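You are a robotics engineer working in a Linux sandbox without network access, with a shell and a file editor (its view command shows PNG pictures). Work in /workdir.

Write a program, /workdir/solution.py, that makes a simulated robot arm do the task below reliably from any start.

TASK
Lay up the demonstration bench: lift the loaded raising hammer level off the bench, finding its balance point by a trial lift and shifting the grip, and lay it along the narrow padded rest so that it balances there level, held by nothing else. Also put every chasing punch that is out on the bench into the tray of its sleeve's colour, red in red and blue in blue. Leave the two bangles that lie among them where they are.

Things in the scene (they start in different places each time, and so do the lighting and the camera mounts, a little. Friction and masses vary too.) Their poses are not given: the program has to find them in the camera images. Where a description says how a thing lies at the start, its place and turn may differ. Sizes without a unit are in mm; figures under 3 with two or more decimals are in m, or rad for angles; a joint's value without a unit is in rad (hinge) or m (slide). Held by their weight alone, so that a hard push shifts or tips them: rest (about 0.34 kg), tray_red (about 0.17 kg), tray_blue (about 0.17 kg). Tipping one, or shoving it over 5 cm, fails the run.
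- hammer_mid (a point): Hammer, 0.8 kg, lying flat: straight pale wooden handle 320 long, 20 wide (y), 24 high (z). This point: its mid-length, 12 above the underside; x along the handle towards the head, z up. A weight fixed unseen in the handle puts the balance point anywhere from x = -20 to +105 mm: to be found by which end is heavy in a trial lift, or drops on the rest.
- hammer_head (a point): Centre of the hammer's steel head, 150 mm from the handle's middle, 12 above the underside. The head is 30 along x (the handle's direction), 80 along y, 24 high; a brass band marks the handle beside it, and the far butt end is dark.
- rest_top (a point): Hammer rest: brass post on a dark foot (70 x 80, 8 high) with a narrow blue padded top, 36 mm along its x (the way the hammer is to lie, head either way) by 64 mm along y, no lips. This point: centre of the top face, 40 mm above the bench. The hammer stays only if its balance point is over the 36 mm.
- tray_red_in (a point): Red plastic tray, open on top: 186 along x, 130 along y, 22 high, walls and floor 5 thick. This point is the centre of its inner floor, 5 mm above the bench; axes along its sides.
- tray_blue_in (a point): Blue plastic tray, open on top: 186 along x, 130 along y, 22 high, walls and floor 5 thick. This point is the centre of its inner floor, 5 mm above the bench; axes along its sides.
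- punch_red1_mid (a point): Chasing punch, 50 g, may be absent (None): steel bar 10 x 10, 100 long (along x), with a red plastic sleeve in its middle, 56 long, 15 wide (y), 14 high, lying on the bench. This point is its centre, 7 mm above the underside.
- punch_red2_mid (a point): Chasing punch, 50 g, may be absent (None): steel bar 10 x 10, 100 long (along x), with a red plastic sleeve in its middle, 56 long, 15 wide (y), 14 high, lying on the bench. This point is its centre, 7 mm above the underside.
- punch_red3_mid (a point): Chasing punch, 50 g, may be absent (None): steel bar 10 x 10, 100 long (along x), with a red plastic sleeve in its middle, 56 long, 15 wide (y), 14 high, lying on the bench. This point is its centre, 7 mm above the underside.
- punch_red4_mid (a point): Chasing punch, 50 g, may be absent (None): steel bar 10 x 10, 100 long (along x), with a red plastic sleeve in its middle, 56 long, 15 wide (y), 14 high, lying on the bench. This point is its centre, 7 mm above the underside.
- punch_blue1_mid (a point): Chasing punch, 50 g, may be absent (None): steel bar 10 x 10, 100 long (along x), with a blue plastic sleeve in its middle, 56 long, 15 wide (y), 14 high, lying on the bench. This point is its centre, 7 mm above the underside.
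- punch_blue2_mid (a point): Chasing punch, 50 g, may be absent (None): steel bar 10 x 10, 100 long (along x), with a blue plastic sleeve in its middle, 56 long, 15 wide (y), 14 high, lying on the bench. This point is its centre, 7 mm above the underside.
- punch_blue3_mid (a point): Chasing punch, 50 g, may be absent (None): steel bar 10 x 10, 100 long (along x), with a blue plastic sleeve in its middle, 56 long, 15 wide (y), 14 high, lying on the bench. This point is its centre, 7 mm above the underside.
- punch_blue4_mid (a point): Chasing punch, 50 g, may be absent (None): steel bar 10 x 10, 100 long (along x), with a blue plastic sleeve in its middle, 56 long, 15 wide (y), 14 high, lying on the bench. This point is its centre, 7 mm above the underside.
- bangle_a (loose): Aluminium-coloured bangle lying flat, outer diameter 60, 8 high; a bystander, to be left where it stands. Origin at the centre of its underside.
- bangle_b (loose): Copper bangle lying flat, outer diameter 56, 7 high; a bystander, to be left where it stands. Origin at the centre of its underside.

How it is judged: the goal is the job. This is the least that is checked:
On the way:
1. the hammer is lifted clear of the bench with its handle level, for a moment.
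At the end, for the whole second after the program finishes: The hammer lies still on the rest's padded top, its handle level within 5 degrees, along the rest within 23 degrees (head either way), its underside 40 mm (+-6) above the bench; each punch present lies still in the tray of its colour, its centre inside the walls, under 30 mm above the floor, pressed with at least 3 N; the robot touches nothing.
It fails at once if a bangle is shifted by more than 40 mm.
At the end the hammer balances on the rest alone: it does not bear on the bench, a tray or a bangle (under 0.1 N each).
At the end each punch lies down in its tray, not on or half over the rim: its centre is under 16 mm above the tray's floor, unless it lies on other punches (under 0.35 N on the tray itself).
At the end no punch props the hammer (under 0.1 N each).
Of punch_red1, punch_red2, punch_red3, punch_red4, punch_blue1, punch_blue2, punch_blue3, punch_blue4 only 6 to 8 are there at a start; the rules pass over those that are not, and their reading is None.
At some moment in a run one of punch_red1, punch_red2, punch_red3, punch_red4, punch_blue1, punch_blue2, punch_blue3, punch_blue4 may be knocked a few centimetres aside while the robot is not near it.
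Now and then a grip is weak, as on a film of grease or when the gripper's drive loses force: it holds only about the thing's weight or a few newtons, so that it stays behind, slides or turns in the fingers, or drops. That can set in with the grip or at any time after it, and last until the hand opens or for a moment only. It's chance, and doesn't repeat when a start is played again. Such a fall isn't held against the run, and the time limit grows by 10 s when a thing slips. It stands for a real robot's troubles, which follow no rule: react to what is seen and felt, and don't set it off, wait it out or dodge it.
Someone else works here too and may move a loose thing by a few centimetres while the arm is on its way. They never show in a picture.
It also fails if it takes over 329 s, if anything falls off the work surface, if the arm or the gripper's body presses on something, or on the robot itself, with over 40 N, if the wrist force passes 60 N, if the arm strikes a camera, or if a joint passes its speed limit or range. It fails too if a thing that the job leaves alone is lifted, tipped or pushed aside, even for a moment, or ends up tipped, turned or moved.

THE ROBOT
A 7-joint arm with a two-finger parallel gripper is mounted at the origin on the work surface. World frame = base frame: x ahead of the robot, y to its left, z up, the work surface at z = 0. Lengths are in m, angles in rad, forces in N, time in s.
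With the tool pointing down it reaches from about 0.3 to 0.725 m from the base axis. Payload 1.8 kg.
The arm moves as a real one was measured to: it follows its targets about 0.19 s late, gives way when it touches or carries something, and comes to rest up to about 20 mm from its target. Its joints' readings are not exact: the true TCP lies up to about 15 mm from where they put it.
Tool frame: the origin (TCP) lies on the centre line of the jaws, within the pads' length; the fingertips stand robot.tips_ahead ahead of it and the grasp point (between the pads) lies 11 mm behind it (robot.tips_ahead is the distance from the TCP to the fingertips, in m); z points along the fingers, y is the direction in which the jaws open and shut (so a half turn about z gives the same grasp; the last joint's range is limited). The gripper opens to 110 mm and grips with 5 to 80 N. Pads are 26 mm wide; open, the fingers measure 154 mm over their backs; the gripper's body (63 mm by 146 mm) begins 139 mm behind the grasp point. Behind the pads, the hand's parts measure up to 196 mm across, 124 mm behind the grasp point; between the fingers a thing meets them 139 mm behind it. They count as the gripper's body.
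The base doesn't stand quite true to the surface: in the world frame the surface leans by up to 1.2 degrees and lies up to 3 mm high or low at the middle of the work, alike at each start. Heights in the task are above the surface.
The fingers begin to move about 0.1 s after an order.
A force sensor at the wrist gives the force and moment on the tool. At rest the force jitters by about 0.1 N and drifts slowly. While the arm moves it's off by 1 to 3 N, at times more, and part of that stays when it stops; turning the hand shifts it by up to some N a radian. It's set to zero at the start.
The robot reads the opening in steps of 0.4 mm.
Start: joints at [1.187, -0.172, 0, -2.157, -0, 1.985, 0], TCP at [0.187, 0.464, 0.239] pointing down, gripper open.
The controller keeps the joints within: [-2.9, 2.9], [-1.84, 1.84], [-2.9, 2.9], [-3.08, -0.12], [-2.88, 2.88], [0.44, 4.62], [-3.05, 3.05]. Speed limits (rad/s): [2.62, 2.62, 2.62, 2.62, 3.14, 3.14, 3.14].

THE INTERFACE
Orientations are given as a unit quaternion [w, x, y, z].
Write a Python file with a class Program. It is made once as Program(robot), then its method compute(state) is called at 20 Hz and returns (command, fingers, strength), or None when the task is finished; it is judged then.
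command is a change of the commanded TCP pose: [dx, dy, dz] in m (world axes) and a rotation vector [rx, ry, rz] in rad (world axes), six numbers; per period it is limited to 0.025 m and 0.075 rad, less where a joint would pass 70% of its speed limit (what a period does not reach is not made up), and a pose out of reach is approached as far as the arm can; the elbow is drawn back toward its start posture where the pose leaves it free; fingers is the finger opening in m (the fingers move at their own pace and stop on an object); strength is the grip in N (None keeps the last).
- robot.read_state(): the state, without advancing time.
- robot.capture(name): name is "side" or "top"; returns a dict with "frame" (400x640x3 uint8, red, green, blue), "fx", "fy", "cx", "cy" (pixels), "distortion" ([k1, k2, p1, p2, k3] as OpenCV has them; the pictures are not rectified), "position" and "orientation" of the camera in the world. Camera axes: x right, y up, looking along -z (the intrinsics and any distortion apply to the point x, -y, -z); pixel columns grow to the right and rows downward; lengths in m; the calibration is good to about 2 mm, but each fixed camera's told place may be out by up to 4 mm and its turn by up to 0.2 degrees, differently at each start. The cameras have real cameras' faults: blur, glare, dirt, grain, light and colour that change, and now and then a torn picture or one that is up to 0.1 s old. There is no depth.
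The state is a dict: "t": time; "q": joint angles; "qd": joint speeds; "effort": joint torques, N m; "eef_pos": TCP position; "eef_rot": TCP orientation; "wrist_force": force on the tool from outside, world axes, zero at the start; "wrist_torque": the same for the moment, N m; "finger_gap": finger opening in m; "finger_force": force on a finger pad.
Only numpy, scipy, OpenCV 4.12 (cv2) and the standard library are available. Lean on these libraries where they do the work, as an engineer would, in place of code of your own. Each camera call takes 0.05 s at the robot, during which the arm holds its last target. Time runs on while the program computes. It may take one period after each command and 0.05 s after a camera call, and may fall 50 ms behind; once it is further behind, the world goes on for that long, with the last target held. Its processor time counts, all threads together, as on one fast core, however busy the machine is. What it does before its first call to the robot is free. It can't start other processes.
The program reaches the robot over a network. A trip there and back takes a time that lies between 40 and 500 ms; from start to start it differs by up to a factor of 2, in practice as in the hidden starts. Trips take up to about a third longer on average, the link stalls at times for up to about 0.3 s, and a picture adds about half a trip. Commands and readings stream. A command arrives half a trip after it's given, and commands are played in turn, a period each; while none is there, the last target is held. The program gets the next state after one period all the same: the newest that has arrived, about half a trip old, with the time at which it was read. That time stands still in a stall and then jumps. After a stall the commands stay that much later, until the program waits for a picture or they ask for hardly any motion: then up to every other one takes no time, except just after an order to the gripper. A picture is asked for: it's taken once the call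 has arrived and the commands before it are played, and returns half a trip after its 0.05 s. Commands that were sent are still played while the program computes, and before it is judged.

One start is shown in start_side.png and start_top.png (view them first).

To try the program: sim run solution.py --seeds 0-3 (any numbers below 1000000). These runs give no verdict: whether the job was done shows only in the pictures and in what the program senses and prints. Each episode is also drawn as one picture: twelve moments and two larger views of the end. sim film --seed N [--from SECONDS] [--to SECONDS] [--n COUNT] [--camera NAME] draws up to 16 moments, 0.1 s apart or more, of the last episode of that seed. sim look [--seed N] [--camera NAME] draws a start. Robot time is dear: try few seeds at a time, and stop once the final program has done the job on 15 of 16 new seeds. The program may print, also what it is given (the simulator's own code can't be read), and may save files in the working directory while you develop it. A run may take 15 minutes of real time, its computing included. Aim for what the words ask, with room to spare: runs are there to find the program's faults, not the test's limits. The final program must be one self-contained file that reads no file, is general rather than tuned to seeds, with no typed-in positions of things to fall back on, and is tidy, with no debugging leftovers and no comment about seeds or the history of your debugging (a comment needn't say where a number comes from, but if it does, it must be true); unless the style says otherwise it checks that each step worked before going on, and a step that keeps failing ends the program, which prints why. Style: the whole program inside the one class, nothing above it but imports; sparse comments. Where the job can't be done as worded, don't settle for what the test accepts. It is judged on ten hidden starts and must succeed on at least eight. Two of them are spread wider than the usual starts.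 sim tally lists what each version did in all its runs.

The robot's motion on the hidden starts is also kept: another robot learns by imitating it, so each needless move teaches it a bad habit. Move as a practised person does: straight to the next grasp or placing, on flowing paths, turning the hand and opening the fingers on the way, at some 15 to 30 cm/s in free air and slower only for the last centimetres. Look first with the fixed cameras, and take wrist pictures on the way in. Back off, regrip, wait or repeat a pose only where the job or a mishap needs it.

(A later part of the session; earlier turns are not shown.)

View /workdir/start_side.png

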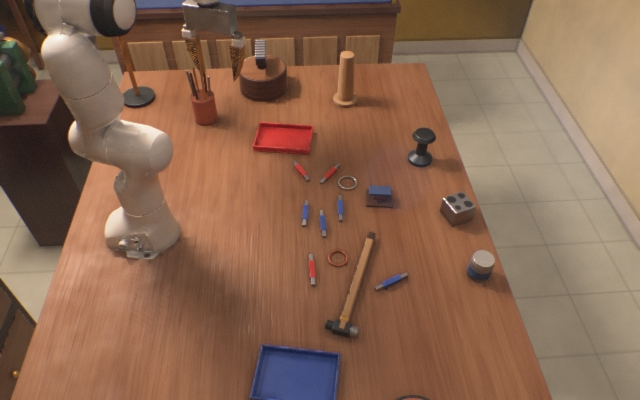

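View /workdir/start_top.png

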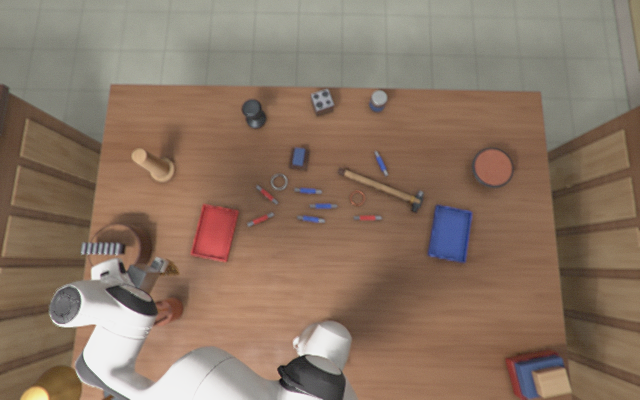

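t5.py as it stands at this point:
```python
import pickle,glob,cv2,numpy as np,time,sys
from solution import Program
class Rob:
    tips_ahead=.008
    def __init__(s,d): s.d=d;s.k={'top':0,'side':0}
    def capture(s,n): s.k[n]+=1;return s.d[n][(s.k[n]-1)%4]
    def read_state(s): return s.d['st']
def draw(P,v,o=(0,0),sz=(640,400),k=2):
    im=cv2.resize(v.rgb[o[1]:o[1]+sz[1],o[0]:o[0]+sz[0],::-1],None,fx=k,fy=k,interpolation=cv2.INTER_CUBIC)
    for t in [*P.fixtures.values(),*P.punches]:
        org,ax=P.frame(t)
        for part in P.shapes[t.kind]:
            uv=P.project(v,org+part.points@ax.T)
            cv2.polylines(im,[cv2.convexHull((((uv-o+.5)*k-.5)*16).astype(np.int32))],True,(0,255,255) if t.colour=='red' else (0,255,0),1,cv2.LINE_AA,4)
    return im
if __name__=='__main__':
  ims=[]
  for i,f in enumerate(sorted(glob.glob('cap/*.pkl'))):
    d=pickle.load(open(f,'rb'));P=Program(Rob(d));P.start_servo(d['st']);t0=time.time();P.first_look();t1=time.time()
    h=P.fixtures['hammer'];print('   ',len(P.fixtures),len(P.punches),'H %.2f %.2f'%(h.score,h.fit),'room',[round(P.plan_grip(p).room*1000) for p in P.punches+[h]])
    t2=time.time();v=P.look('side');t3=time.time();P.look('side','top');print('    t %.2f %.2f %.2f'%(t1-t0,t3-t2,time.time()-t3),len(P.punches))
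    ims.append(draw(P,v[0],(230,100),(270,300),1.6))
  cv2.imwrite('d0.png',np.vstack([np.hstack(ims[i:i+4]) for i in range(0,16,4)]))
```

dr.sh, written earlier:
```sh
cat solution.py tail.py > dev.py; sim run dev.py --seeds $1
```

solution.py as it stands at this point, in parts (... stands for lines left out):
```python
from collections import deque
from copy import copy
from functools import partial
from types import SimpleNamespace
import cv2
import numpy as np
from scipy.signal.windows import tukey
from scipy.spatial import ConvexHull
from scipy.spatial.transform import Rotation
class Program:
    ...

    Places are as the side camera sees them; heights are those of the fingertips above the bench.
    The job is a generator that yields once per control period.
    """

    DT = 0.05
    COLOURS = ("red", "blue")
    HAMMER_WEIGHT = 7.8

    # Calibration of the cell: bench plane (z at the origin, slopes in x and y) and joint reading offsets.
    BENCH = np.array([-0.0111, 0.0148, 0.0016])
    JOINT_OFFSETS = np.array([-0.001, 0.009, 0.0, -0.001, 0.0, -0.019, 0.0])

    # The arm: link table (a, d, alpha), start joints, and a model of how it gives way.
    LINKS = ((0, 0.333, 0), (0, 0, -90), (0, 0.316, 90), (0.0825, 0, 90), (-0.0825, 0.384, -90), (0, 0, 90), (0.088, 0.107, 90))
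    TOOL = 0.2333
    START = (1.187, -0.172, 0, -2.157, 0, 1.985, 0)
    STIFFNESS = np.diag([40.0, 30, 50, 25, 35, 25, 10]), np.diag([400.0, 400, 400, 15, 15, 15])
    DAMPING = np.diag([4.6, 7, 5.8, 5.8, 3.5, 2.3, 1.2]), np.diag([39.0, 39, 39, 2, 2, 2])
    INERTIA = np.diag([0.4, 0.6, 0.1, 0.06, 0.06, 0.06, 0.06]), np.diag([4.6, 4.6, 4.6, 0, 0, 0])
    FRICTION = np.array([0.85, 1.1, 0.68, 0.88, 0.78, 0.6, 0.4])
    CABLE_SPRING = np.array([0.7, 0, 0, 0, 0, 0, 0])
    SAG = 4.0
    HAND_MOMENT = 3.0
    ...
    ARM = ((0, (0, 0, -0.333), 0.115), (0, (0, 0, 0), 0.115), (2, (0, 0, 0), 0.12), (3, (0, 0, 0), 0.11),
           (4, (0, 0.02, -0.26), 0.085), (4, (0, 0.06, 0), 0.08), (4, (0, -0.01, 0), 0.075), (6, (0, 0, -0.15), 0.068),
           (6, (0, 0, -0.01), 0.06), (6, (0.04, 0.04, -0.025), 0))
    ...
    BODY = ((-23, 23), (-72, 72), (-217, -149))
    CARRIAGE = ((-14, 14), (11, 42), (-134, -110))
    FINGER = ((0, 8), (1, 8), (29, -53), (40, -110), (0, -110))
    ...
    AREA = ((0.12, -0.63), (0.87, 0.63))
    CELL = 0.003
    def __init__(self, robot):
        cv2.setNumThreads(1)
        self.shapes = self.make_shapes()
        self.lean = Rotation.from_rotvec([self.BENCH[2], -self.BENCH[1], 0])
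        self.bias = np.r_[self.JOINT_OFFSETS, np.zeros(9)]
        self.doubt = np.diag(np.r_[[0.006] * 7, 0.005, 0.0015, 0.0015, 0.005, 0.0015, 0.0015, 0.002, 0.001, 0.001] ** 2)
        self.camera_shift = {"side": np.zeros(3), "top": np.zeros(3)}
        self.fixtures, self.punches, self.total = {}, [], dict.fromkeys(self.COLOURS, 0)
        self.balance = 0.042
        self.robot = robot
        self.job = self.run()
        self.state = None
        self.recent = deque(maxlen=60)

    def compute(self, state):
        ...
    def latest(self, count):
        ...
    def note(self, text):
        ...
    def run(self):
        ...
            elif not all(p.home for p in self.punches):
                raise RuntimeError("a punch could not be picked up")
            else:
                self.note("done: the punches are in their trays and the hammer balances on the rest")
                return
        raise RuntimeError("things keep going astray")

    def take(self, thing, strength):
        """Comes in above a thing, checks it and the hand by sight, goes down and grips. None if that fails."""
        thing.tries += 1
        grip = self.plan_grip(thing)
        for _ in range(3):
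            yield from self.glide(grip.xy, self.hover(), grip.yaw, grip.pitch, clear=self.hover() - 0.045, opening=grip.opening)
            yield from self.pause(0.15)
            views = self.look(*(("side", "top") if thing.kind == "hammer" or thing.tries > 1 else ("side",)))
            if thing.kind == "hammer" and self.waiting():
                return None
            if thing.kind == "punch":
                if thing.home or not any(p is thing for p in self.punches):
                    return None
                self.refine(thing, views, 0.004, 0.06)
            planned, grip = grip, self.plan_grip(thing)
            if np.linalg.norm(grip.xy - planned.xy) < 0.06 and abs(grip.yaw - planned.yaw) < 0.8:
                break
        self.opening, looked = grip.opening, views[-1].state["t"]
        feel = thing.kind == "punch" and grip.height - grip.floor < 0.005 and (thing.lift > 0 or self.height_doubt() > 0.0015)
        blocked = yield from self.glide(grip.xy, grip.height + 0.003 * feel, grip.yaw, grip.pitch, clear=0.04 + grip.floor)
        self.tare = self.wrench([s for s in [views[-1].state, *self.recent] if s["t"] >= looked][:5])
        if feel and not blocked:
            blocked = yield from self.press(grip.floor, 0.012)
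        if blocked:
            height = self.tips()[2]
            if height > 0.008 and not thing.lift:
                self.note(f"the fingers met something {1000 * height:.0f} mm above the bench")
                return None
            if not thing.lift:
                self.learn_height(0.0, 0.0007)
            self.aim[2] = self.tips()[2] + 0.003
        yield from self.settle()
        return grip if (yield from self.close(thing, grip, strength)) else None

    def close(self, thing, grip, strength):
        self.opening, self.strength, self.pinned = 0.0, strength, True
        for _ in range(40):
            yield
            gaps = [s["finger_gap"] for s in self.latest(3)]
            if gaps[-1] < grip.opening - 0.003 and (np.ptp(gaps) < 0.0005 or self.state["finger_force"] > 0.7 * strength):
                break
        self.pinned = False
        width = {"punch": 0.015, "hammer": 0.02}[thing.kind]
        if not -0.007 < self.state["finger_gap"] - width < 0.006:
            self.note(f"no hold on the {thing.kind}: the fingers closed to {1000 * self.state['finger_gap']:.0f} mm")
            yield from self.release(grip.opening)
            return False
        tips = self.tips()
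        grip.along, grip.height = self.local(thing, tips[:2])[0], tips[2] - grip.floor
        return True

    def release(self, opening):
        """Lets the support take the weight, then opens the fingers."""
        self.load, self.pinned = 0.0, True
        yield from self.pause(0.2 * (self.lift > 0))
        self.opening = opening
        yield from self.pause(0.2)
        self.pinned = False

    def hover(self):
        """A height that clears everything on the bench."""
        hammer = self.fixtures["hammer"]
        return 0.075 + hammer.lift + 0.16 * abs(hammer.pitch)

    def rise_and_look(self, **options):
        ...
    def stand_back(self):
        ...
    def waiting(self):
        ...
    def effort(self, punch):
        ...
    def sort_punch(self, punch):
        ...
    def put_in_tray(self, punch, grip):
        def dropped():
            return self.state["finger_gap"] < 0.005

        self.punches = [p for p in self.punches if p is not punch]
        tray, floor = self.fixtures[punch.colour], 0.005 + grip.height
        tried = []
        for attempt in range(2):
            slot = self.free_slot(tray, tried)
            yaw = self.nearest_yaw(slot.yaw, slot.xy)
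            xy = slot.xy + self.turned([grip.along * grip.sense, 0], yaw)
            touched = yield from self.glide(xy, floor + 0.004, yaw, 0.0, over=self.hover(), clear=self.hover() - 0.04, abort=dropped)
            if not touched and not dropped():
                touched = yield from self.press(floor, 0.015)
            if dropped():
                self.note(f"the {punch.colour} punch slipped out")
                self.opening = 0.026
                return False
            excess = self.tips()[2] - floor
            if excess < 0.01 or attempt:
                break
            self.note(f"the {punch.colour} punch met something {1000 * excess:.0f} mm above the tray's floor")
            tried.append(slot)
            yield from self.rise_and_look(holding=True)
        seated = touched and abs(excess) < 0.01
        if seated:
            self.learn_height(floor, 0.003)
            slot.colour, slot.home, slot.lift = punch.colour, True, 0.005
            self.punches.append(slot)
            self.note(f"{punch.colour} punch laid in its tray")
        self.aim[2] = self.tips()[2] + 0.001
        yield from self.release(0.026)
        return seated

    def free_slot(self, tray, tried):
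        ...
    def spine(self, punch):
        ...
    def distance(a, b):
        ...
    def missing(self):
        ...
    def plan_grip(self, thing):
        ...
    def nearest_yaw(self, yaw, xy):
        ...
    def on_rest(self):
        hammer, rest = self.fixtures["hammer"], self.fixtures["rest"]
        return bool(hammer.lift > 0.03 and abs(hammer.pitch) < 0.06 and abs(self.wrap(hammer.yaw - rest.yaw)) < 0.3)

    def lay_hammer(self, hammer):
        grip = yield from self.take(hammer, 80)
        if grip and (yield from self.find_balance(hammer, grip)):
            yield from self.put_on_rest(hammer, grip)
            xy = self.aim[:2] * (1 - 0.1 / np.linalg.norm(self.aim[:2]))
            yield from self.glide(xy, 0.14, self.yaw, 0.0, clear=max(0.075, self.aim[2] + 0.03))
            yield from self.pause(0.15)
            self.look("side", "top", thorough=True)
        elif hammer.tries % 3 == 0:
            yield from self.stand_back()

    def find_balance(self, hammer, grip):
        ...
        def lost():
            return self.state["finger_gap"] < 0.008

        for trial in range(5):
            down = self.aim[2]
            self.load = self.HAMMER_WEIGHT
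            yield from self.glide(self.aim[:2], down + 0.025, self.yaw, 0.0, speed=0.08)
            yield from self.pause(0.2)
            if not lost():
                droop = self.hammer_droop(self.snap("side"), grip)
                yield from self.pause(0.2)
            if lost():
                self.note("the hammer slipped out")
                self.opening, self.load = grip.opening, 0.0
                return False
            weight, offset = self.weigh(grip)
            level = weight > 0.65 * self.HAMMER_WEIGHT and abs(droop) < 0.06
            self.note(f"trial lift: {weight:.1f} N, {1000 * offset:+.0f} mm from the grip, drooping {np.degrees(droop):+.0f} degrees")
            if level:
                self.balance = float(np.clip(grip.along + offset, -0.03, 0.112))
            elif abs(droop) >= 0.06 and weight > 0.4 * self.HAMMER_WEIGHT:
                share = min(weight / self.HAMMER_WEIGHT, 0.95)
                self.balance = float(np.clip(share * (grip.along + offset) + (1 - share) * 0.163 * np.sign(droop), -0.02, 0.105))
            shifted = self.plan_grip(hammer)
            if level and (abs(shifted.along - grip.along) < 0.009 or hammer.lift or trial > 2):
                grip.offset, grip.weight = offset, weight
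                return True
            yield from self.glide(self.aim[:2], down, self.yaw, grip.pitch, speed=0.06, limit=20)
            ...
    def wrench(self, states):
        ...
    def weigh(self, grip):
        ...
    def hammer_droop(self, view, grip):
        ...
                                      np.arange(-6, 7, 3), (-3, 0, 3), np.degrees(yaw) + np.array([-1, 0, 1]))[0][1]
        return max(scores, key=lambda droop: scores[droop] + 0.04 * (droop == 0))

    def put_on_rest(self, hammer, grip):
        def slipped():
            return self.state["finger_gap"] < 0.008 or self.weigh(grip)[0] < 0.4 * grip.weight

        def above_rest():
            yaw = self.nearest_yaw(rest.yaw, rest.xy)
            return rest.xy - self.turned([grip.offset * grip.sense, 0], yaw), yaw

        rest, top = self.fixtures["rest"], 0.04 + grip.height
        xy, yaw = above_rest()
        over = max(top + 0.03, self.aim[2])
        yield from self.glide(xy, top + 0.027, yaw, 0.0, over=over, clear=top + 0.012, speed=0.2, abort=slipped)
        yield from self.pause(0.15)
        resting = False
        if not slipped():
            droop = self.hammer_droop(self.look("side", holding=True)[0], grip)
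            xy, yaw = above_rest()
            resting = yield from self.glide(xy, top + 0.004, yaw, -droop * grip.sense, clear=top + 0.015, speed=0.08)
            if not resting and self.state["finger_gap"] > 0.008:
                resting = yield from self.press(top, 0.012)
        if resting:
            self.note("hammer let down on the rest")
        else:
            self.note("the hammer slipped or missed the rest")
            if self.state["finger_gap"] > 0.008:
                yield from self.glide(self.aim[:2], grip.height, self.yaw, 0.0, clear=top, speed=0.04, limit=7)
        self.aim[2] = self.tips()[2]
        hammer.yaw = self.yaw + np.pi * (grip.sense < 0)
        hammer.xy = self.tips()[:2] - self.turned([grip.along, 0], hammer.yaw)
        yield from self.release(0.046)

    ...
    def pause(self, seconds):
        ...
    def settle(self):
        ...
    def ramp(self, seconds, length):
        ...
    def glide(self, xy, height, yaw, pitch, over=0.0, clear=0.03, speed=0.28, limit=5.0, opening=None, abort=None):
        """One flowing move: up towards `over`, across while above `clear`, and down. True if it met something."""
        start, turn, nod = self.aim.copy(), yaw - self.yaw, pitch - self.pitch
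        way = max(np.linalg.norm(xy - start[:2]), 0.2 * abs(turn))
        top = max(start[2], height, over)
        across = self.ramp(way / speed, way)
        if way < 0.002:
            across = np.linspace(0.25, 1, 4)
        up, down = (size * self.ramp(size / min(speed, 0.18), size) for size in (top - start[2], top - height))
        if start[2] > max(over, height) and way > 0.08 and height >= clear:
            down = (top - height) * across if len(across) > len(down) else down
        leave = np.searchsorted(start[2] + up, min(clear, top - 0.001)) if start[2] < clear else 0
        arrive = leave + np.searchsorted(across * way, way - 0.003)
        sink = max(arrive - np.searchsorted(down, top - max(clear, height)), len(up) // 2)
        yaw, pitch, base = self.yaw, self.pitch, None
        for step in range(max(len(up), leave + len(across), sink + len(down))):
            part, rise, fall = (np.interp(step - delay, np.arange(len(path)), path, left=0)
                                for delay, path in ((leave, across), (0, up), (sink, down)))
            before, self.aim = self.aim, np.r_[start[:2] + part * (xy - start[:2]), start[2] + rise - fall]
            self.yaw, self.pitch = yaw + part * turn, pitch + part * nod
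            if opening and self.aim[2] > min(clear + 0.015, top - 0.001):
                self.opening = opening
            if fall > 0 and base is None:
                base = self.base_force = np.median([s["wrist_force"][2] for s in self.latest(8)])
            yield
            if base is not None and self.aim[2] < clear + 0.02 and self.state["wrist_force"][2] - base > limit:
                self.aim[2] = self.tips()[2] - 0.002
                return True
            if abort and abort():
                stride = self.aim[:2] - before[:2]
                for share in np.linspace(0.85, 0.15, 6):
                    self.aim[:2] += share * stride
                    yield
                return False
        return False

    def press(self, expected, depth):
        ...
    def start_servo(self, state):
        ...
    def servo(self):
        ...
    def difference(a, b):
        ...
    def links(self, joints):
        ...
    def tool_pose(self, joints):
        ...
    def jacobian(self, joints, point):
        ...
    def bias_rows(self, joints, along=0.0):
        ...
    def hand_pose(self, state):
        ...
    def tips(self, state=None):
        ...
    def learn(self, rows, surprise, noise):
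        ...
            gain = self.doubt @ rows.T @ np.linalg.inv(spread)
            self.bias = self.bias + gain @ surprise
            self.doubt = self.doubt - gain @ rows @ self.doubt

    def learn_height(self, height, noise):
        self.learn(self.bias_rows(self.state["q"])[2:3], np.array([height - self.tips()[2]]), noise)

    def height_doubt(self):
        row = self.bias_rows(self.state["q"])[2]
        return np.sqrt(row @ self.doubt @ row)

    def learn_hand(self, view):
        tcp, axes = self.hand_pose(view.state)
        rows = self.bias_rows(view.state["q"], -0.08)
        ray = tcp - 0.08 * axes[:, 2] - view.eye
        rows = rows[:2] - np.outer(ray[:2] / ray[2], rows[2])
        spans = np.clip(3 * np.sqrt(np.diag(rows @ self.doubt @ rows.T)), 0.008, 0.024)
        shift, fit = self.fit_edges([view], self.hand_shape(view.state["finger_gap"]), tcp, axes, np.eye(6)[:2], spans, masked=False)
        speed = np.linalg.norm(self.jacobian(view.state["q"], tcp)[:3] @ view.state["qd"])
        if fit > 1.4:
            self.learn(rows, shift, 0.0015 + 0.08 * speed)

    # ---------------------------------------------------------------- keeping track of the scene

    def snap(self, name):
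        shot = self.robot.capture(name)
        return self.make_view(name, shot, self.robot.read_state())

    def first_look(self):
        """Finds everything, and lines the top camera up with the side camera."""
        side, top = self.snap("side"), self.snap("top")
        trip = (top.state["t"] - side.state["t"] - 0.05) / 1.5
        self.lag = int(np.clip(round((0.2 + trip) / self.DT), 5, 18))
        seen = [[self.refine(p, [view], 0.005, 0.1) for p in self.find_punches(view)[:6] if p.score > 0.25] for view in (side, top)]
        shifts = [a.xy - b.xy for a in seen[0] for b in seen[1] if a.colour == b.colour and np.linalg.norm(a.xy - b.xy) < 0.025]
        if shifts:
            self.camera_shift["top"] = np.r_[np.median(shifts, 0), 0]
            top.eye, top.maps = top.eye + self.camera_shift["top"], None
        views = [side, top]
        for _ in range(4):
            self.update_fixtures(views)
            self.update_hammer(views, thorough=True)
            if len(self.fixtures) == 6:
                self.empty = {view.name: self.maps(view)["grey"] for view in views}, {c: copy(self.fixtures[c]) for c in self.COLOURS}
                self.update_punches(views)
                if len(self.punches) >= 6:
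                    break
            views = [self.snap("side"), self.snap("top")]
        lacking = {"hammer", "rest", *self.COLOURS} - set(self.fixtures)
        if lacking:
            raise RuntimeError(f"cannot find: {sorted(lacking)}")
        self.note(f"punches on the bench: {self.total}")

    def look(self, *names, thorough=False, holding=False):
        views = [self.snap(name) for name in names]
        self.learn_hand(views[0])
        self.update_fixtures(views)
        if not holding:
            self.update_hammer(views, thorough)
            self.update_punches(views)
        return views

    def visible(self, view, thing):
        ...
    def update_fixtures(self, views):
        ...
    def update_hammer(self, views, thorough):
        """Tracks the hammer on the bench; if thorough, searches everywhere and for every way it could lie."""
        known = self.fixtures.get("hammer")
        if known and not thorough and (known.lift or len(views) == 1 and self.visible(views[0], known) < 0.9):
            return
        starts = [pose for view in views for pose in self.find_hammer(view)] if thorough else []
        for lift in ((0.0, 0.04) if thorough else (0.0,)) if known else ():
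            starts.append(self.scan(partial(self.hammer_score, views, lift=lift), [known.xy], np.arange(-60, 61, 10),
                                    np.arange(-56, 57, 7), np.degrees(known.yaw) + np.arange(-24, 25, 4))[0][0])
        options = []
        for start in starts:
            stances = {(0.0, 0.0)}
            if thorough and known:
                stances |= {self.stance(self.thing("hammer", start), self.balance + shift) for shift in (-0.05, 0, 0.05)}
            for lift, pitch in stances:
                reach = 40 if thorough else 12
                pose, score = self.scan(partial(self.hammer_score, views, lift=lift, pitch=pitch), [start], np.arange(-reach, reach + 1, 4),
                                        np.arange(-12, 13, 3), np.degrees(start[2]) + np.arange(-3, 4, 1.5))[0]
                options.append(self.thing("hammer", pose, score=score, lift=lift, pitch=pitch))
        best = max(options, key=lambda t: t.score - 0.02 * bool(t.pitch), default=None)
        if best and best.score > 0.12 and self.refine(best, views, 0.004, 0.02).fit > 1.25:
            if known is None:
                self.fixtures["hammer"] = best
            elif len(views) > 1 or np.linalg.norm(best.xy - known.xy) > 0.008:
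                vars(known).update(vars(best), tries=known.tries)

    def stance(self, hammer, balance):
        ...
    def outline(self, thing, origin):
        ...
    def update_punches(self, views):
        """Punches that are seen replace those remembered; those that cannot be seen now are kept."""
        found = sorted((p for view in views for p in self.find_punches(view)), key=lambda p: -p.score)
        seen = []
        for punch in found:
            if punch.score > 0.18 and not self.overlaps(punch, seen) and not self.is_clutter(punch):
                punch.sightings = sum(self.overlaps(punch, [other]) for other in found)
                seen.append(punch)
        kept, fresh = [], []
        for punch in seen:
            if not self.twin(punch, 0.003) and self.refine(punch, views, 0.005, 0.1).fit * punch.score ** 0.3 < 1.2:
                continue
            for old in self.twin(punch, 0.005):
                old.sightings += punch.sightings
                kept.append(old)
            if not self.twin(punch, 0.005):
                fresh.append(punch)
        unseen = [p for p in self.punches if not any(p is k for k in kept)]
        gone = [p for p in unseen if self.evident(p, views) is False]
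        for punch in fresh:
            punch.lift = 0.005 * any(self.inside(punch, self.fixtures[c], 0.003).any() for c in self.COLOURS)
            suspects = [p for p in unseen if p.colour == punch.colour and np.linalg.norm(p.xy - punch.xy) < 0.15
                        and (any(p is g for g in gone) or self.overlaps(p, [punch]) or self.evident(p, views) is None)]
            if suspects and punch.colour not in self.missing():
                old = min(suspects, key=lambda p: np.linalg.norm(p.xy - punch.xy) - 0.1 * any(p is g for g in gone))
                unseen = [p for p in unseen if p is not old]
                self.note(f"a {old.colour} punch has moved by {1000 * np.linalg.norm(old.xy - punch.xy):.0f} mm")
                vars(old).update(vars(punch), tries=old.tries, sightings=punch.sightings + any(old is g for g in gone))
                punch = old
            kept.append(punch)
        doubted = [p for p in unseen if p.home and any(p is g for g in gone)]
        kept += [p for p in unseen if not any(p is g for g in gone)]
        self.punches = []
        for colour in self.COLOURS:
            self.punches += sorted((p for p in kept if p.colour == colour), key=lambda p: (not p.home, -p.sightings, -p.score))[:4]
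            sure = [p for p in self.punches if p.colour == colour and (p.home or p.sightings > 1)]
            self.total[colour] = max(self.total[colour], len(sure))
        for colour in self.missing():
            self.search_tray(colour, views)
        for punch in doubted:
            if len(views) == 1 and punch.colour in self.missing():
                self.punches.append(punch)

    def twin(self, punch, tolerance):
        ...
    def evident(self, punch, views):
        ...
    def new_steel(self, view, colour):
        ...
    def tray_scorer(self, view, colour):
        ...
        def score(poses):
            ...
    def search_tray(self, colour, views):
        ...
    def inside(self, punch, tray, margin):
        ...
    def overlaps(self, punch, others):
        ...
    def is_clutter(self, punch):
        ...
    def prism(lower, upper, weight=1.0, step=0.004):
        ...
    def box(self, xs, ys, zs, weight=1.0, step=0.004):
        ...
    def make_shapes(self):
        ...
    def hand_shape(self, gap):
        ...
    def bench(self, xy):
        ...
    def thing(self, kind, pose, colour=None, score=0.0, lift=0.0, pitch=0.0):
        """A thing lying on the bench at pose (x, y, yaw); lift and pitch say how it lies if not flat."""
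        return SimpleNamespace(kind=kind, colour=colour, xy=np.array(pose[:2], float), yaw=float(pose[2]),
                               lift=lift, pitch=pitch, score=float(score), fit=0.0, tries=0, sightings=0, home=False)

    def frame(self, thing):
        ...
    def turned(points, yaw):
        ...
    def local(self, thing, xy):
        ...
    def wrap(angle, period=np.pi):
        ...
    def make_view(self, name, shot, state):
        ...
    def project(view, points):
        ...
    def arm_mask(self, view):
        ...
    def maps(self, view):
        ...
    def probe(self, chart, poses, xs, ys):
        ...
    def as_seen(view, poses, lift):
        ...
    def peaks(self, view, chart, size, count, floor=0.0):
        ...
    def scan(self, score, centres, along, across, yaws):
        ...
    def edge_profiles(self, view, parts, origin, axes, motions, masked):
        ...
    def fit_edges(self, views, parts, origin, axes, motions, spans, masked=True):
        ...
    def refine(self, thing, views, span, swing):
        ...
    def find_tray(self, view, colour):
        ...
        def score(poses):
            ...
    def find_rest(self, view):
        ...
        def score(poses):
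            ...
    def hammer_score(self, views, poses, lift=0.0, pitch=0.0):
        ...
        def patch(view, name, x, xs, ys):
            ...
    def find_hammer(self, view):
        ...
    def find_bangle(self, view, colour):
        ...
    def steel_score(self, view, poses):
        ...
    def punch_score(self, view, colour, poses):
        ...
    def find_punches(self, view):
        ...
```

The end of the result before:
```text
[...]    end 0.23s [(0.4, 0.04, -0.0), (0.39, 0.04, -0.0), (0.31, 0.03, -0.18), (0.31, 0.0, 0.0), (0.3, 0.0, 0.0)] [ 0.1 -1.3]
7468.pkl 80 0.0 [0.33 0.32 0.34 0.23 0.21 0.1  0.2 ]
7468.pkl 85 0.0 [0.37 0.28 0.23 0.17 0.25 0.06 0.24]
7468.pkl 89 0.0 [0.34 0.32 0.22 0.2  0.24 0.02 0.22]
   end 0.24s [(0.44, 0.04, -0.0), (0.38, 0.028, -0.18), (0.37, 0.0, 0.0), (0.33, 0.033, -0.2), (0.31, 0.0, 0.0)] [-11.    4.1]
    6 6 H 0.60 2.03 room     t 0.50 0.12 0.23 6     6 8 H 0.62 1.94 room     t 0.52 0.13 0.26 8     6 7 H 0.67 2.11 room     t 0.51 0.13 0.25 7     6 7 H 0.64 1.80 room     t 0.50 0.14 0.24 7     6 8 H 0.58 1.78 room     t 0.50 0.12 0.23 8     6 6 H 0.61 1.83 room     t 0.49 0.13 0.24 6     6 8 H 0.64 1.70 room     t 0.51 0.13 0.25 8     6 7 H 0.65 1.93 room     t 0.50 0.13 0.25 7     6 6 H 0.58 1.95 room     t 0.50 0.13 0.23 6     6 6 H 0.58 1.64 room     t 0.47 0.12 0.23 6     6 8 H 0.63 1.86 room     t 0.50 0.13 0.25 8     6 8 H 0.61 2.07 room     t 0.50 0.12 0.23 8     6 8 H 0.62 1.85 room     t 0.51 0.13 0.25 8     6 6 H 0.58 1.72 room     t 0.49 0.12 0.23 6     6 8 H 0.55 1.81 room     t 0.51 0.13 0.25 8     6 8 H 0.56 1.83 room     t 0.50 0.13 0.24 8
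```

```bash
cd /workdir; cat > v3.py <<'E'
import pickle,sys,numpy as np,cv2
from t5 import *
L,V,K,fin=pickle.load(open(sys.argv[1],'rb'));P=Program(Rob(None));P.camera_shift=V[2][4][2];P.bias=fin[2];rows=[]
for i in eval(sys.argv[2]):
    v=P.make_view(*V[i][:3]);m=P.maps(v)
    rows.append(np.hstack([(m[k]*200+100).clip(0,255).astype(np.uint8).T[::-1,::-1] for k in('pale','steel','light')]))
cv2.imwrite('o.png',cv2.resize(np.vstack(rows),None,fx=1.4,fy=1.4))
E
python3 v3.py log/r219261229.pkl "(10,12,-2,-1)"
```

View /workdir/o.png

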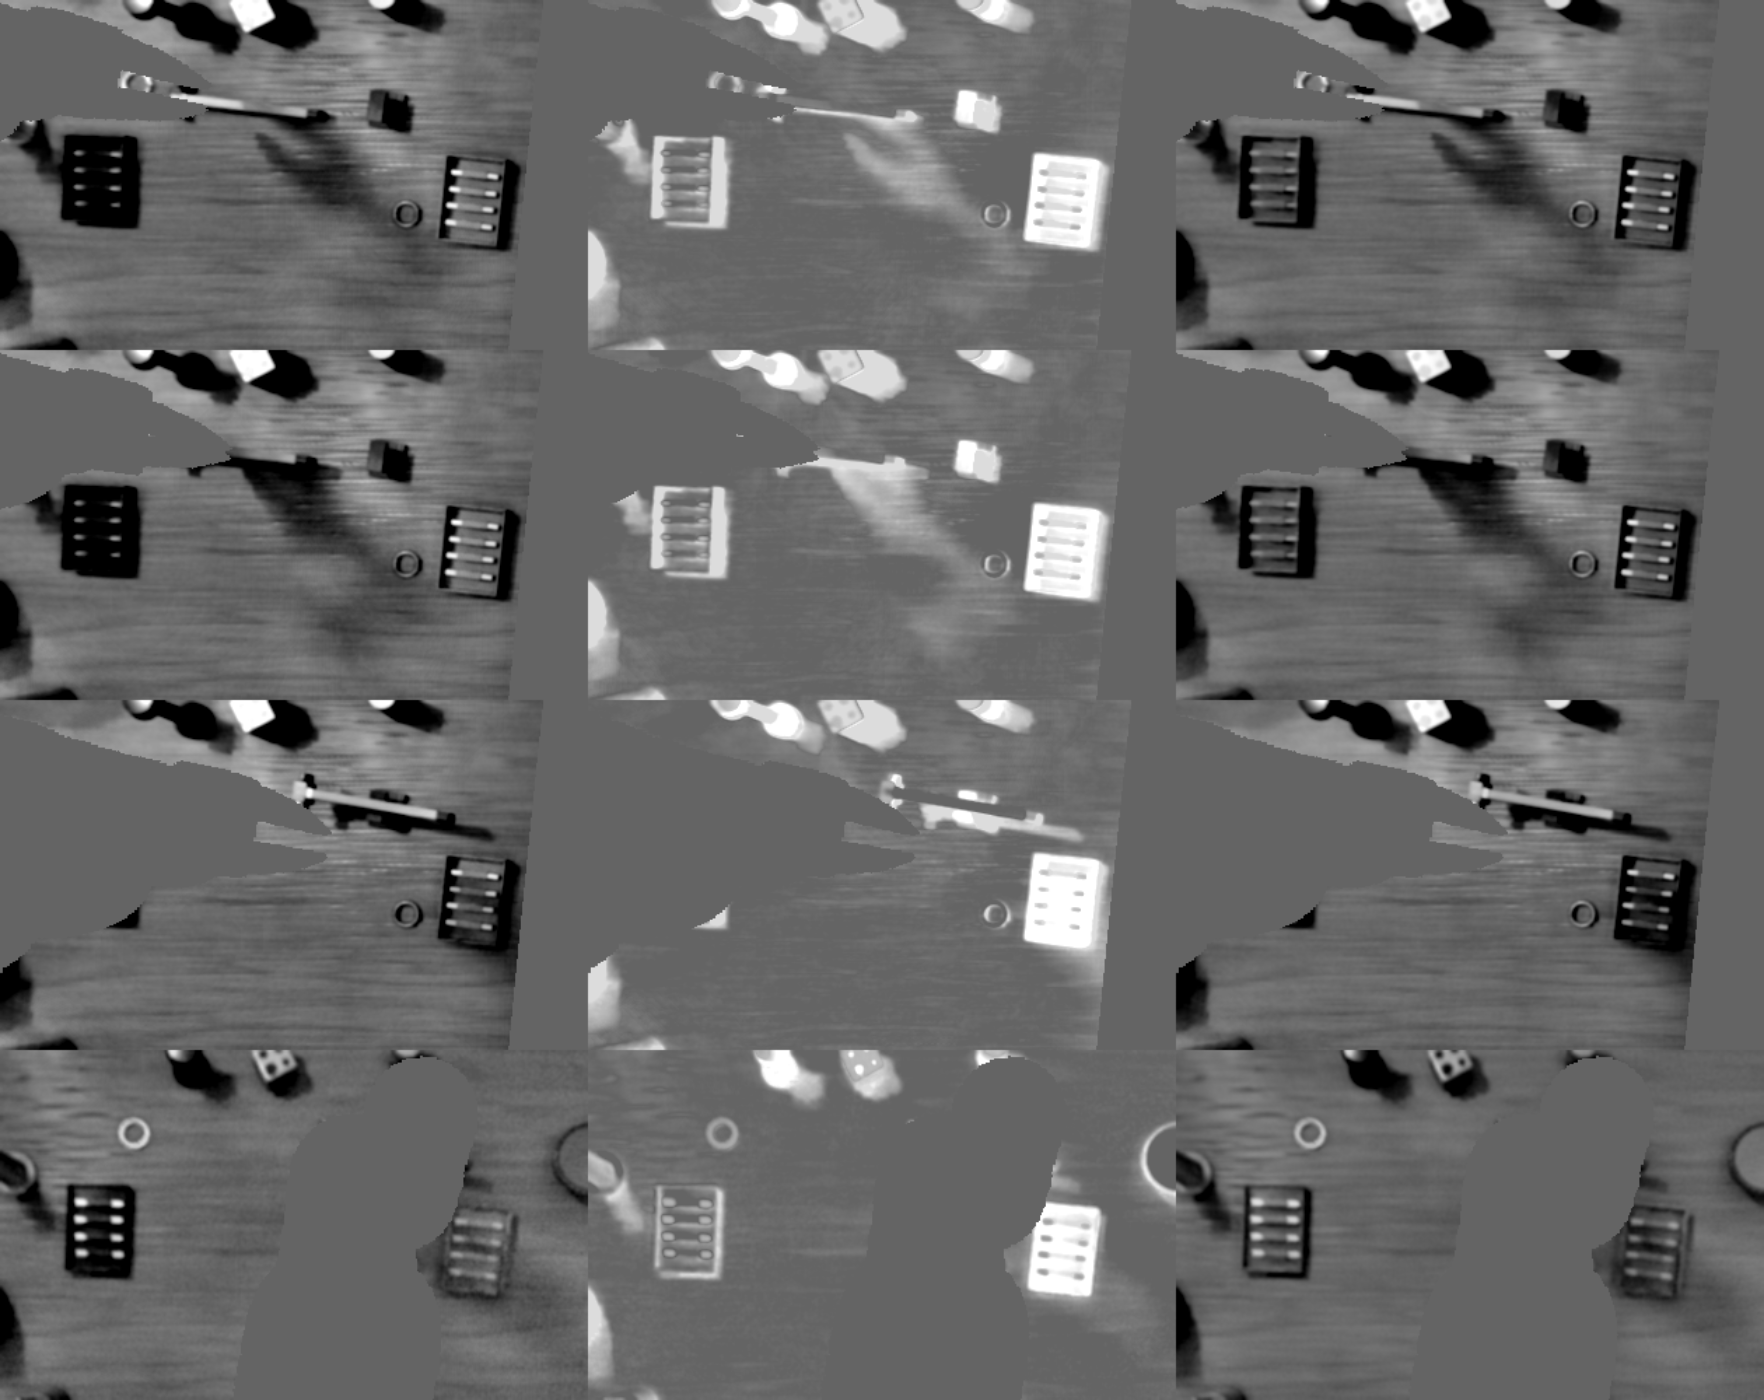

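```bash
cd /workdir; python3 - <<'E'
exec(open('ed.py').read())
rep('''                options.append(self.thing("hammer", pose, score=score, lift=lift, pitch=pitch))
        best = max(options, key=lambda t: t.score - 0.02 * bool(t.pitch), default=None)
        if best and best.score > 0.12 and self.refine(best, views, 0.004, 0.02).fit > 1.25:''','''                options.append(self.refine(self.thing("hammer", pose, score=score, lift=lift, pitch=pitch), views, 0.004, 0.02))
        best = max(options, key=lambda t: t.score + 0.2 * t.fit - 0.02 * bool(t.pitch), default=None)
        if best and best.score > 0.1 and best.fit > 1.25:''')
between("    def take(self","        feel =",'''    def take(self, thing, strength):
        """Goes to a thing and grips it, stopping above it for a look only where that is needed. None if it fails."""
        thing.tries += 1
        grip = self.plan_grip(thing)
        move = {"over": self.hover(), "clear": self.hover() - 0.035}
        sure = (thing.kind == "punch" and thing.tries == 1 and thing.seen >= self.looks - 1 and thing.sightings > 1
                and grip.room > 0.008 and self.doubt_at(grip.xy)[:2].max() < 0.003)
        for _ in range(0 if sure else 3):
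            yield from self.glide(grip.xy, self.hover(), grip.yaw, grip.pitch, opening=grip.opening, **move)
            yield from self.pause(0.15)
            views = self.look(*(("side", "top") if thing.kind == "hammer" or thing.tries > 1 else ("side",)))
            if thing.kind == "hammer" and self.waiting():
                return None
            if thing.kind == "punch":
                if thing.home or not any(p is thing for p in self.punches):
                    return None
                self.refine(thing, views, 0.004, 0.06)
            planned, grip = grip, self.plan_grip(thing)
            if np.linalg.norm(grip.xy - planned.xy) < 0.06 and abs(grip.yaw - planned.yaw) < 0.8:
                break
''')
between("        feel =","        if feel and not blocked",'''        feel = thing.kind == "punch" and grip.height - grip.floor < 0.005 and (thing.lift > 0 or self.doubt_at(grip.xy)[2] > 0.002)
        blocked = yield from self.glide(grip.xy, grip.height + 0.003 * feel, grip.yaw, grip.pitch, opening=grip.opening, **move)
        if not sure:
            self.tare = self.wrench([s for s in [views[-1].state, *self.recent] if s["t"] >= views[-1].state["t"]][:5])
''')
rep('''        self.opening, self.strength, self.pinned = 0.0, strength, True
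        for _ in range(40):''','''        self.opening, self.strength, self.pinned = 0.0, strength, True
        if thing.kind == "punch":
            yield
            self.look("side")
        for _ in range(40):''')
between("    def release(self","    def hover(",'''    def release(self, opening, look=False):
        """Lets the support take the weight and opens the fingers; a picture can be taken while they move."""
        self.load, self.pinned = 0.0, True
        yield from self.pause(0.2 * (self.lift > 0))
        self.opening, self.aim[2] = opening, max(self.aim[2], self.tips()[2] - 0.001)
        yield from self.pause(0.05 if look else 0.2)
        if look:
            self.look(self.best_camera())
        self.pinned = False

''')
rep('''        self.aim[2] = self.tips()[2] + 0.001
        yield from self.release(0.026)''','''        yield from self.release(0.026, look=seated and bool(self.waiting()))''')
rep('''        self.aim[2] = self.tips()[2]
        hammer.yaw''','''        hammer.yaw''')
between("    def height_doubt","    def learn_hand",'''    def doubt_at(self, xy):
        """Standard deviation of the hand's true place, were it at this point of the bench."""
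        joints = self.joints.copy()
        joints[0] += np.arctan2(xy[1], xy[0]) - np.arctan2(self.aim[1], self.aim[0])
        for _ in range(3):
            tcp = self.tool_pose(joints)[0]
            joints += np.linalg.pinv(self.jacobian(joints, tcp), 0.01) @ np.r_[xy - tcp[:2], -tcp[2], 0, 0, 0]
        rows = self.bias_rows(joints)[:3]
        return np.sqrt(np.diag(rows @ self.doubt @ rows.T))

''')
between("    def snap(","    def first_look",'''    def snap(self, name):
        shot = self.robot.capture(name)
        state = dict(self.robot.read_state(), finger_gap=self.state["finger_gap"])
        self.cameras[name] = self.make_view(name, shot, state)
        return self.cameras[name]

    def best_camera(self):
        """The camera from which the arm now hides least of the punches to come, the next one above all."""
        def worth(name):
            view = copy(self.cameras[name])
            view.state = self.state
            view.arm = self.arm_mask(view)
            return sum(0.4 ** rank for rank, p in enumerate(queue) if self.visible(view, p) > 0.9)

        queue = sorted(self.waiting(), key=self.effort)
        return max(("side", "top"), key=worth)

''')
rep('''        self.learn_hand(views[0])
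''','''        if names[0] == "side":
            self.learn_hand(views[0])
''')
rep("self.fixtures, self.punches, self.total = {}, [], dict.fromkeys(self.COLOURS, 0)\n        self.balance = 0.042",
"self.cameras, self.looks = {}, 0\n        self.fixtures, self.punches, self.total = {}, [], dict.fromkeys(self.COLOURS, 0)\n        self.balance, self.heft = 0.042, 7.8")
rep("    HAMMER_WEIGHT = 7.8\n","")
rep("sightings=0, home=False","sightings=0, seen=self.looks, home=False")
rep("                old.sightings += punch.sightings\n","                old.sightings, old.seen = old.sightings + punch.sightings, self.looks\n")
rep('''        found = sorted((p for view in views for p in self.find_punches(view)), key=lambda p: -p.score)
''','''        self.looks += 1
        found = sorted((p for view in views for p in self.find_punches(view)), key=lambda p: -p.score)
''')
rep("thing.seen >= self.looks - 1","thing.seen == self.looks")
rep('''            xy = self.aim[:2] * (1 - 0.1 / np.linalg.norm(self.aim[:2]))
            yield from self.glide(xy, 0.14, self.yaw, 0.0, clear=max(0.075, self.aim[2] + 0.03))''','''            xy = self.aim[:2] * 0.36 / np.linalg.norm(self.aim[:2])
            yield from self.glide(xy, 0.13, self.yaw, 0.0, clear=max(0.075, self.aim[2] + 0.03))''')
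rep("self.load = self.HAMMER_WEIGHT","self.load = self.heft")
rep('''                droop = self.hammer_droop(self.snap("side"), grip)
''','''                droop = self.hammer_droop(self.look("side", holding=True)[0], grip)
''')
between("            level = weight >","            shifted = self.plan_grip",'''            firm = not droop and self.state["finger_force"] > 0.6 * self.strength
            level = firm and (weight > 0.87 * self.heft or abs(offset) > 0.025)
            self.note(f"trial lift: {weight:.1f} N, centred {1000 * offset:+.0f} mm from the grip, {'level' if level else 'not firmly held'}")
            if firm:
                self.heft = max(5.5, (self.heft + weight) / 2)
                self.balance = float(np.clip(grip.along + offset * min(1, weight / self.heft + 0.1), -0.03, 0.112))
''')
rep('''            if level and (abs(shifted.along - grip.along) < 0.009 or hammer.lift or trial > 2):''','''            if level and weight > 0.87 * self.heft and (abs(shifted.along - grip.along) < 0.009 or hammer.lift or trial > 2):''')
rep("self.glide(self.aim[:2], down, self.yaw, grip.pitch, speed=0.06, limit=20)","self.glide(self.aim[:2], down - 0.002, self.yaw, grip.pitch, speed=0.06, limit=20)")
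between("        def above_rest():","        if resting:",'''        rest, top = self.fixtures["rest"], 0.04 + grip.height
        yaw = self.nearest_yaw(rest.yaw, rest.xy)
        xy = rest.xy - self.turned([grip.offset * grip.sense, 0], yaw)
        resting = yield from self.glide(xy, top + 0.004, yaw, 0.0, over=top + 0.035, clear=top + 0.018, speed=0.2, abort=slipped)
        if not resting and not slipped():
            resting = yield from self.press(top, 0.012)
''')
rep('''            return self.state["finger_gap"] < 0.008 or self.weigh(grip)[0] < 0.4 * grip.weight
''','''            return self.state["finger_gap"] < 0.008 or self.weigh(grip)[0] < 0.5 * grip.weight
''')
rep("if opening and self.aim[2] > min(clear + 0.015, top - 0.001):","if opening and self.aim[2] > min(clear, top - 0.001):")
rep("[-0.001, 0.009, 0.0, -0.001, 0.0, -0.019, 0.0]","[-0.0015, 0.0115, -0.0005, 0.0005, 0.0, -0.017, 0.0]")
rep("np.r_[[0.006] * 7, 0.005, 0.0015, 0.0015, 0.005, 0.0015, 0.0015, 0.002, 0.001, 0.001]","np.r_[[0.004] * 7, 0.005, 0.001, 0.001, 0.005, 0.001, 0.001, 0.002, 0.0008, 0.0008]")
save()
t=open('tail.py').read()
a=t.index("    def snap");b=t.index("    def learn")
t=t[:a]+'''    def make_view(s,name,shot,st):
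        import copy
        s.V.append((name,shot,st,s.bias.copy(),copy.deepcopy((s.fixtures,s.punches,s.camera_shift))))
        return super().make_view(name,shot,st)
'''+t[b:]
open('tail.py','w').write(t)
E
sed -i 's/P.start_servo(d\[.st.\]);/P.start_servo(d["st"]);/' t5.py; python3 t7.py log/r2192*.pkl | grep end; sh dr.sh 6-9 2>&1 | grep -v "laid in"
```

```text
   end 0.44s [(0.35, 0.04, -0.0), (0.33, 0.04, -0.0), (0.31, 0.0, 0.0), (0.28, 0.04, -0.0), (0.28, 0.0, 0.0)] [-0.3  2.5]
   end 0.31s [(0.35, 0.04, -0.0), (0.33, 0.0, 0.0), (0.32, 0.0, 0.0), (0.31, 0.04, -0.25), (0.29, 0.051, 0.3)] [2.2 0.2]
   end 0.41s [(0.45, 0.04, -0.0), (0.42, 0.04, -0.0), (0.37, 0.0, 0.0), (0.36, 0.0, 0.0), (0.35, 0.027, -0.17)] [-0.9  0.7]
   end 0.35s [(0.29, 0.0, 0.0), (0.28, 0.022, -0.0), (0.27, 0.04, -0.0), (0.26, 0.04, -0.0), (0.26, 0.0, 0.0)] [ 5.1 -0.4]
seed 6: ran (88.72 s, 5.17 s of it while the program computed)
  peaks (forces smoothed over 0.04 s; joint_speed as a share of its limit): {'wrist_N': 9.21, 'joint_speed': 0.55}; upsets: ['punch_red1 knocked at 19.1 s']
  printed:
       0.0 s  punches on the bench: {'red': 4, 'blue': 4}
      21.5 s  a red punch has moved by 66 mm
      66.6 s  trial lift: 7.8 N, centred -38 mm from the grip, level
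      70.9 s  the hammer slipped out
      75.3 s  the hammer slipped out
      80.2 s  trial lift: 7.3 N, centred -4 mm from the grip, level
      83.4 s  hammer let down on the rest
      86.0 s  done: the punches are in their trays and the hammer balances on the rest
    log/r219589527.pkl lag 6 bias [-1.6, 12.0, -1.1, 2.5, 1.2, -16.1, -0.0, 0.9, 0.1, 0.4, 3.7, 0.2, 0.1, -0.5, 0.2, -0.4]
seed 7: ran (72.32 s, 3.99 s of it while the program computed)
  peaks (forces smoothed over 0.04 s; joint_speed as a share of its limit): {'wrist_N': 10.06, 'joint_speed': 0.56}; upsets: ['punch_blue1 knocked at 29.2 s']
  printed:
       0.0 s  punches on the bench: {'red': 2, 'blue': 4}
      34.2 s  a stray blue punch lies on the rim of its tray
      54.6 s  the tray has moved by 30 mm
      54.6 s  a stray blue punch lies in its tray
      58.9 s  trial lift: 8.2 N, centred +36 mm from the grip, level
      63.9 s  trial lift: 8.0 N, centred -3 mm from the grip, level
      67.0 s  hammer let down on the rest
      69.5 s  done: the punches are in their trays and the hammer balances on the rest
    log/r219562215.pkl lag 8 bias [-0.1, 12.5, 0.4, 1.1, 1.4, -16.3, -0.0, -3.6, 0.3, -0.1, 2.7, 0.0, 0.2, -0.1, 0.1, -0.3]
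seed 8: ran (67.52 s, 3.75 s of it while the program computed)
  peaks (forces smoothed over 0.04 s; joint_speed as a share of its limit): {'wrist_N': 9.57, 'joint_speed': 0.51}; upsets: ['hammer was moved 16 mm at 13.9 s', 'punch_blue3 knocked at 25.2 s']
  printed:
       0.0 s  punches on the bench: {'red': 3, 'blue': 4}
      58.8 s  trial lift: 8.5 N, centred +4 mm from the grip, level
      62.0 s  hammer let down on the rest
      64.7 s  done: the punches are in their trays and the hammer balances on the rest
    log/r219555660.pkl lag 6 bias [-1.9, 13.3, -2.3, -0.1, 1.1, -17.3, -0.0, -0.4, 0.2, -0.1, -2.5, -0.1, -0.5, 0.5, -0.1, -0.5]
seed 9: ran (112.58 s, 7.72 s of it while the program computed)
  peaks (forces smoothed over 0.04 s; joint_speed as a share of its limit): {'wrist_N': 10.74, 'joint_speed': 0.58}; upsets: ['hammer was moved 22 mm at 3.0 s', 'punch_blue4 knocked at 41.6 s']
  printed:
       0.0 s  punches on the bench: {'red': 3, 'blue': 3}
      72.5 s  a stray blue punch lies on the rim of its tray
      77.5 s  no hold on the punch: the fingers closed to 0 mm
      90.1 s  trial lift: 7.9 N, centred -28 mm from the grip, level
      94.8 s  trial lift: 7.8 N, centred -14 mm from the grip, level
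      98.5 s  hammer let down on the rest
     107.3 s  a stray blue punch lies on the rim of its tray
    Stopped: a blue punch cannot be found
    log/r219601168.pkl lag 8 bias [0.2, 11.7, 0.4, 1.7, 1.1, -15.7, 0.0, -5.1, -0.3, -0.3, 4.0, -0.3, 1.1, -0.9, -0.2, -0.2]
seed 6 drawn, picture: /workdir/pics/film_30_6.png
seed 7 drawn, picture: /workdir/pics/film_30_7.png
seed 8 drawn, picture: /workdir/pics/film_30_8.png
seed 9 drawn, picture: /workdir/pics/film_30_9.png
4 run
```

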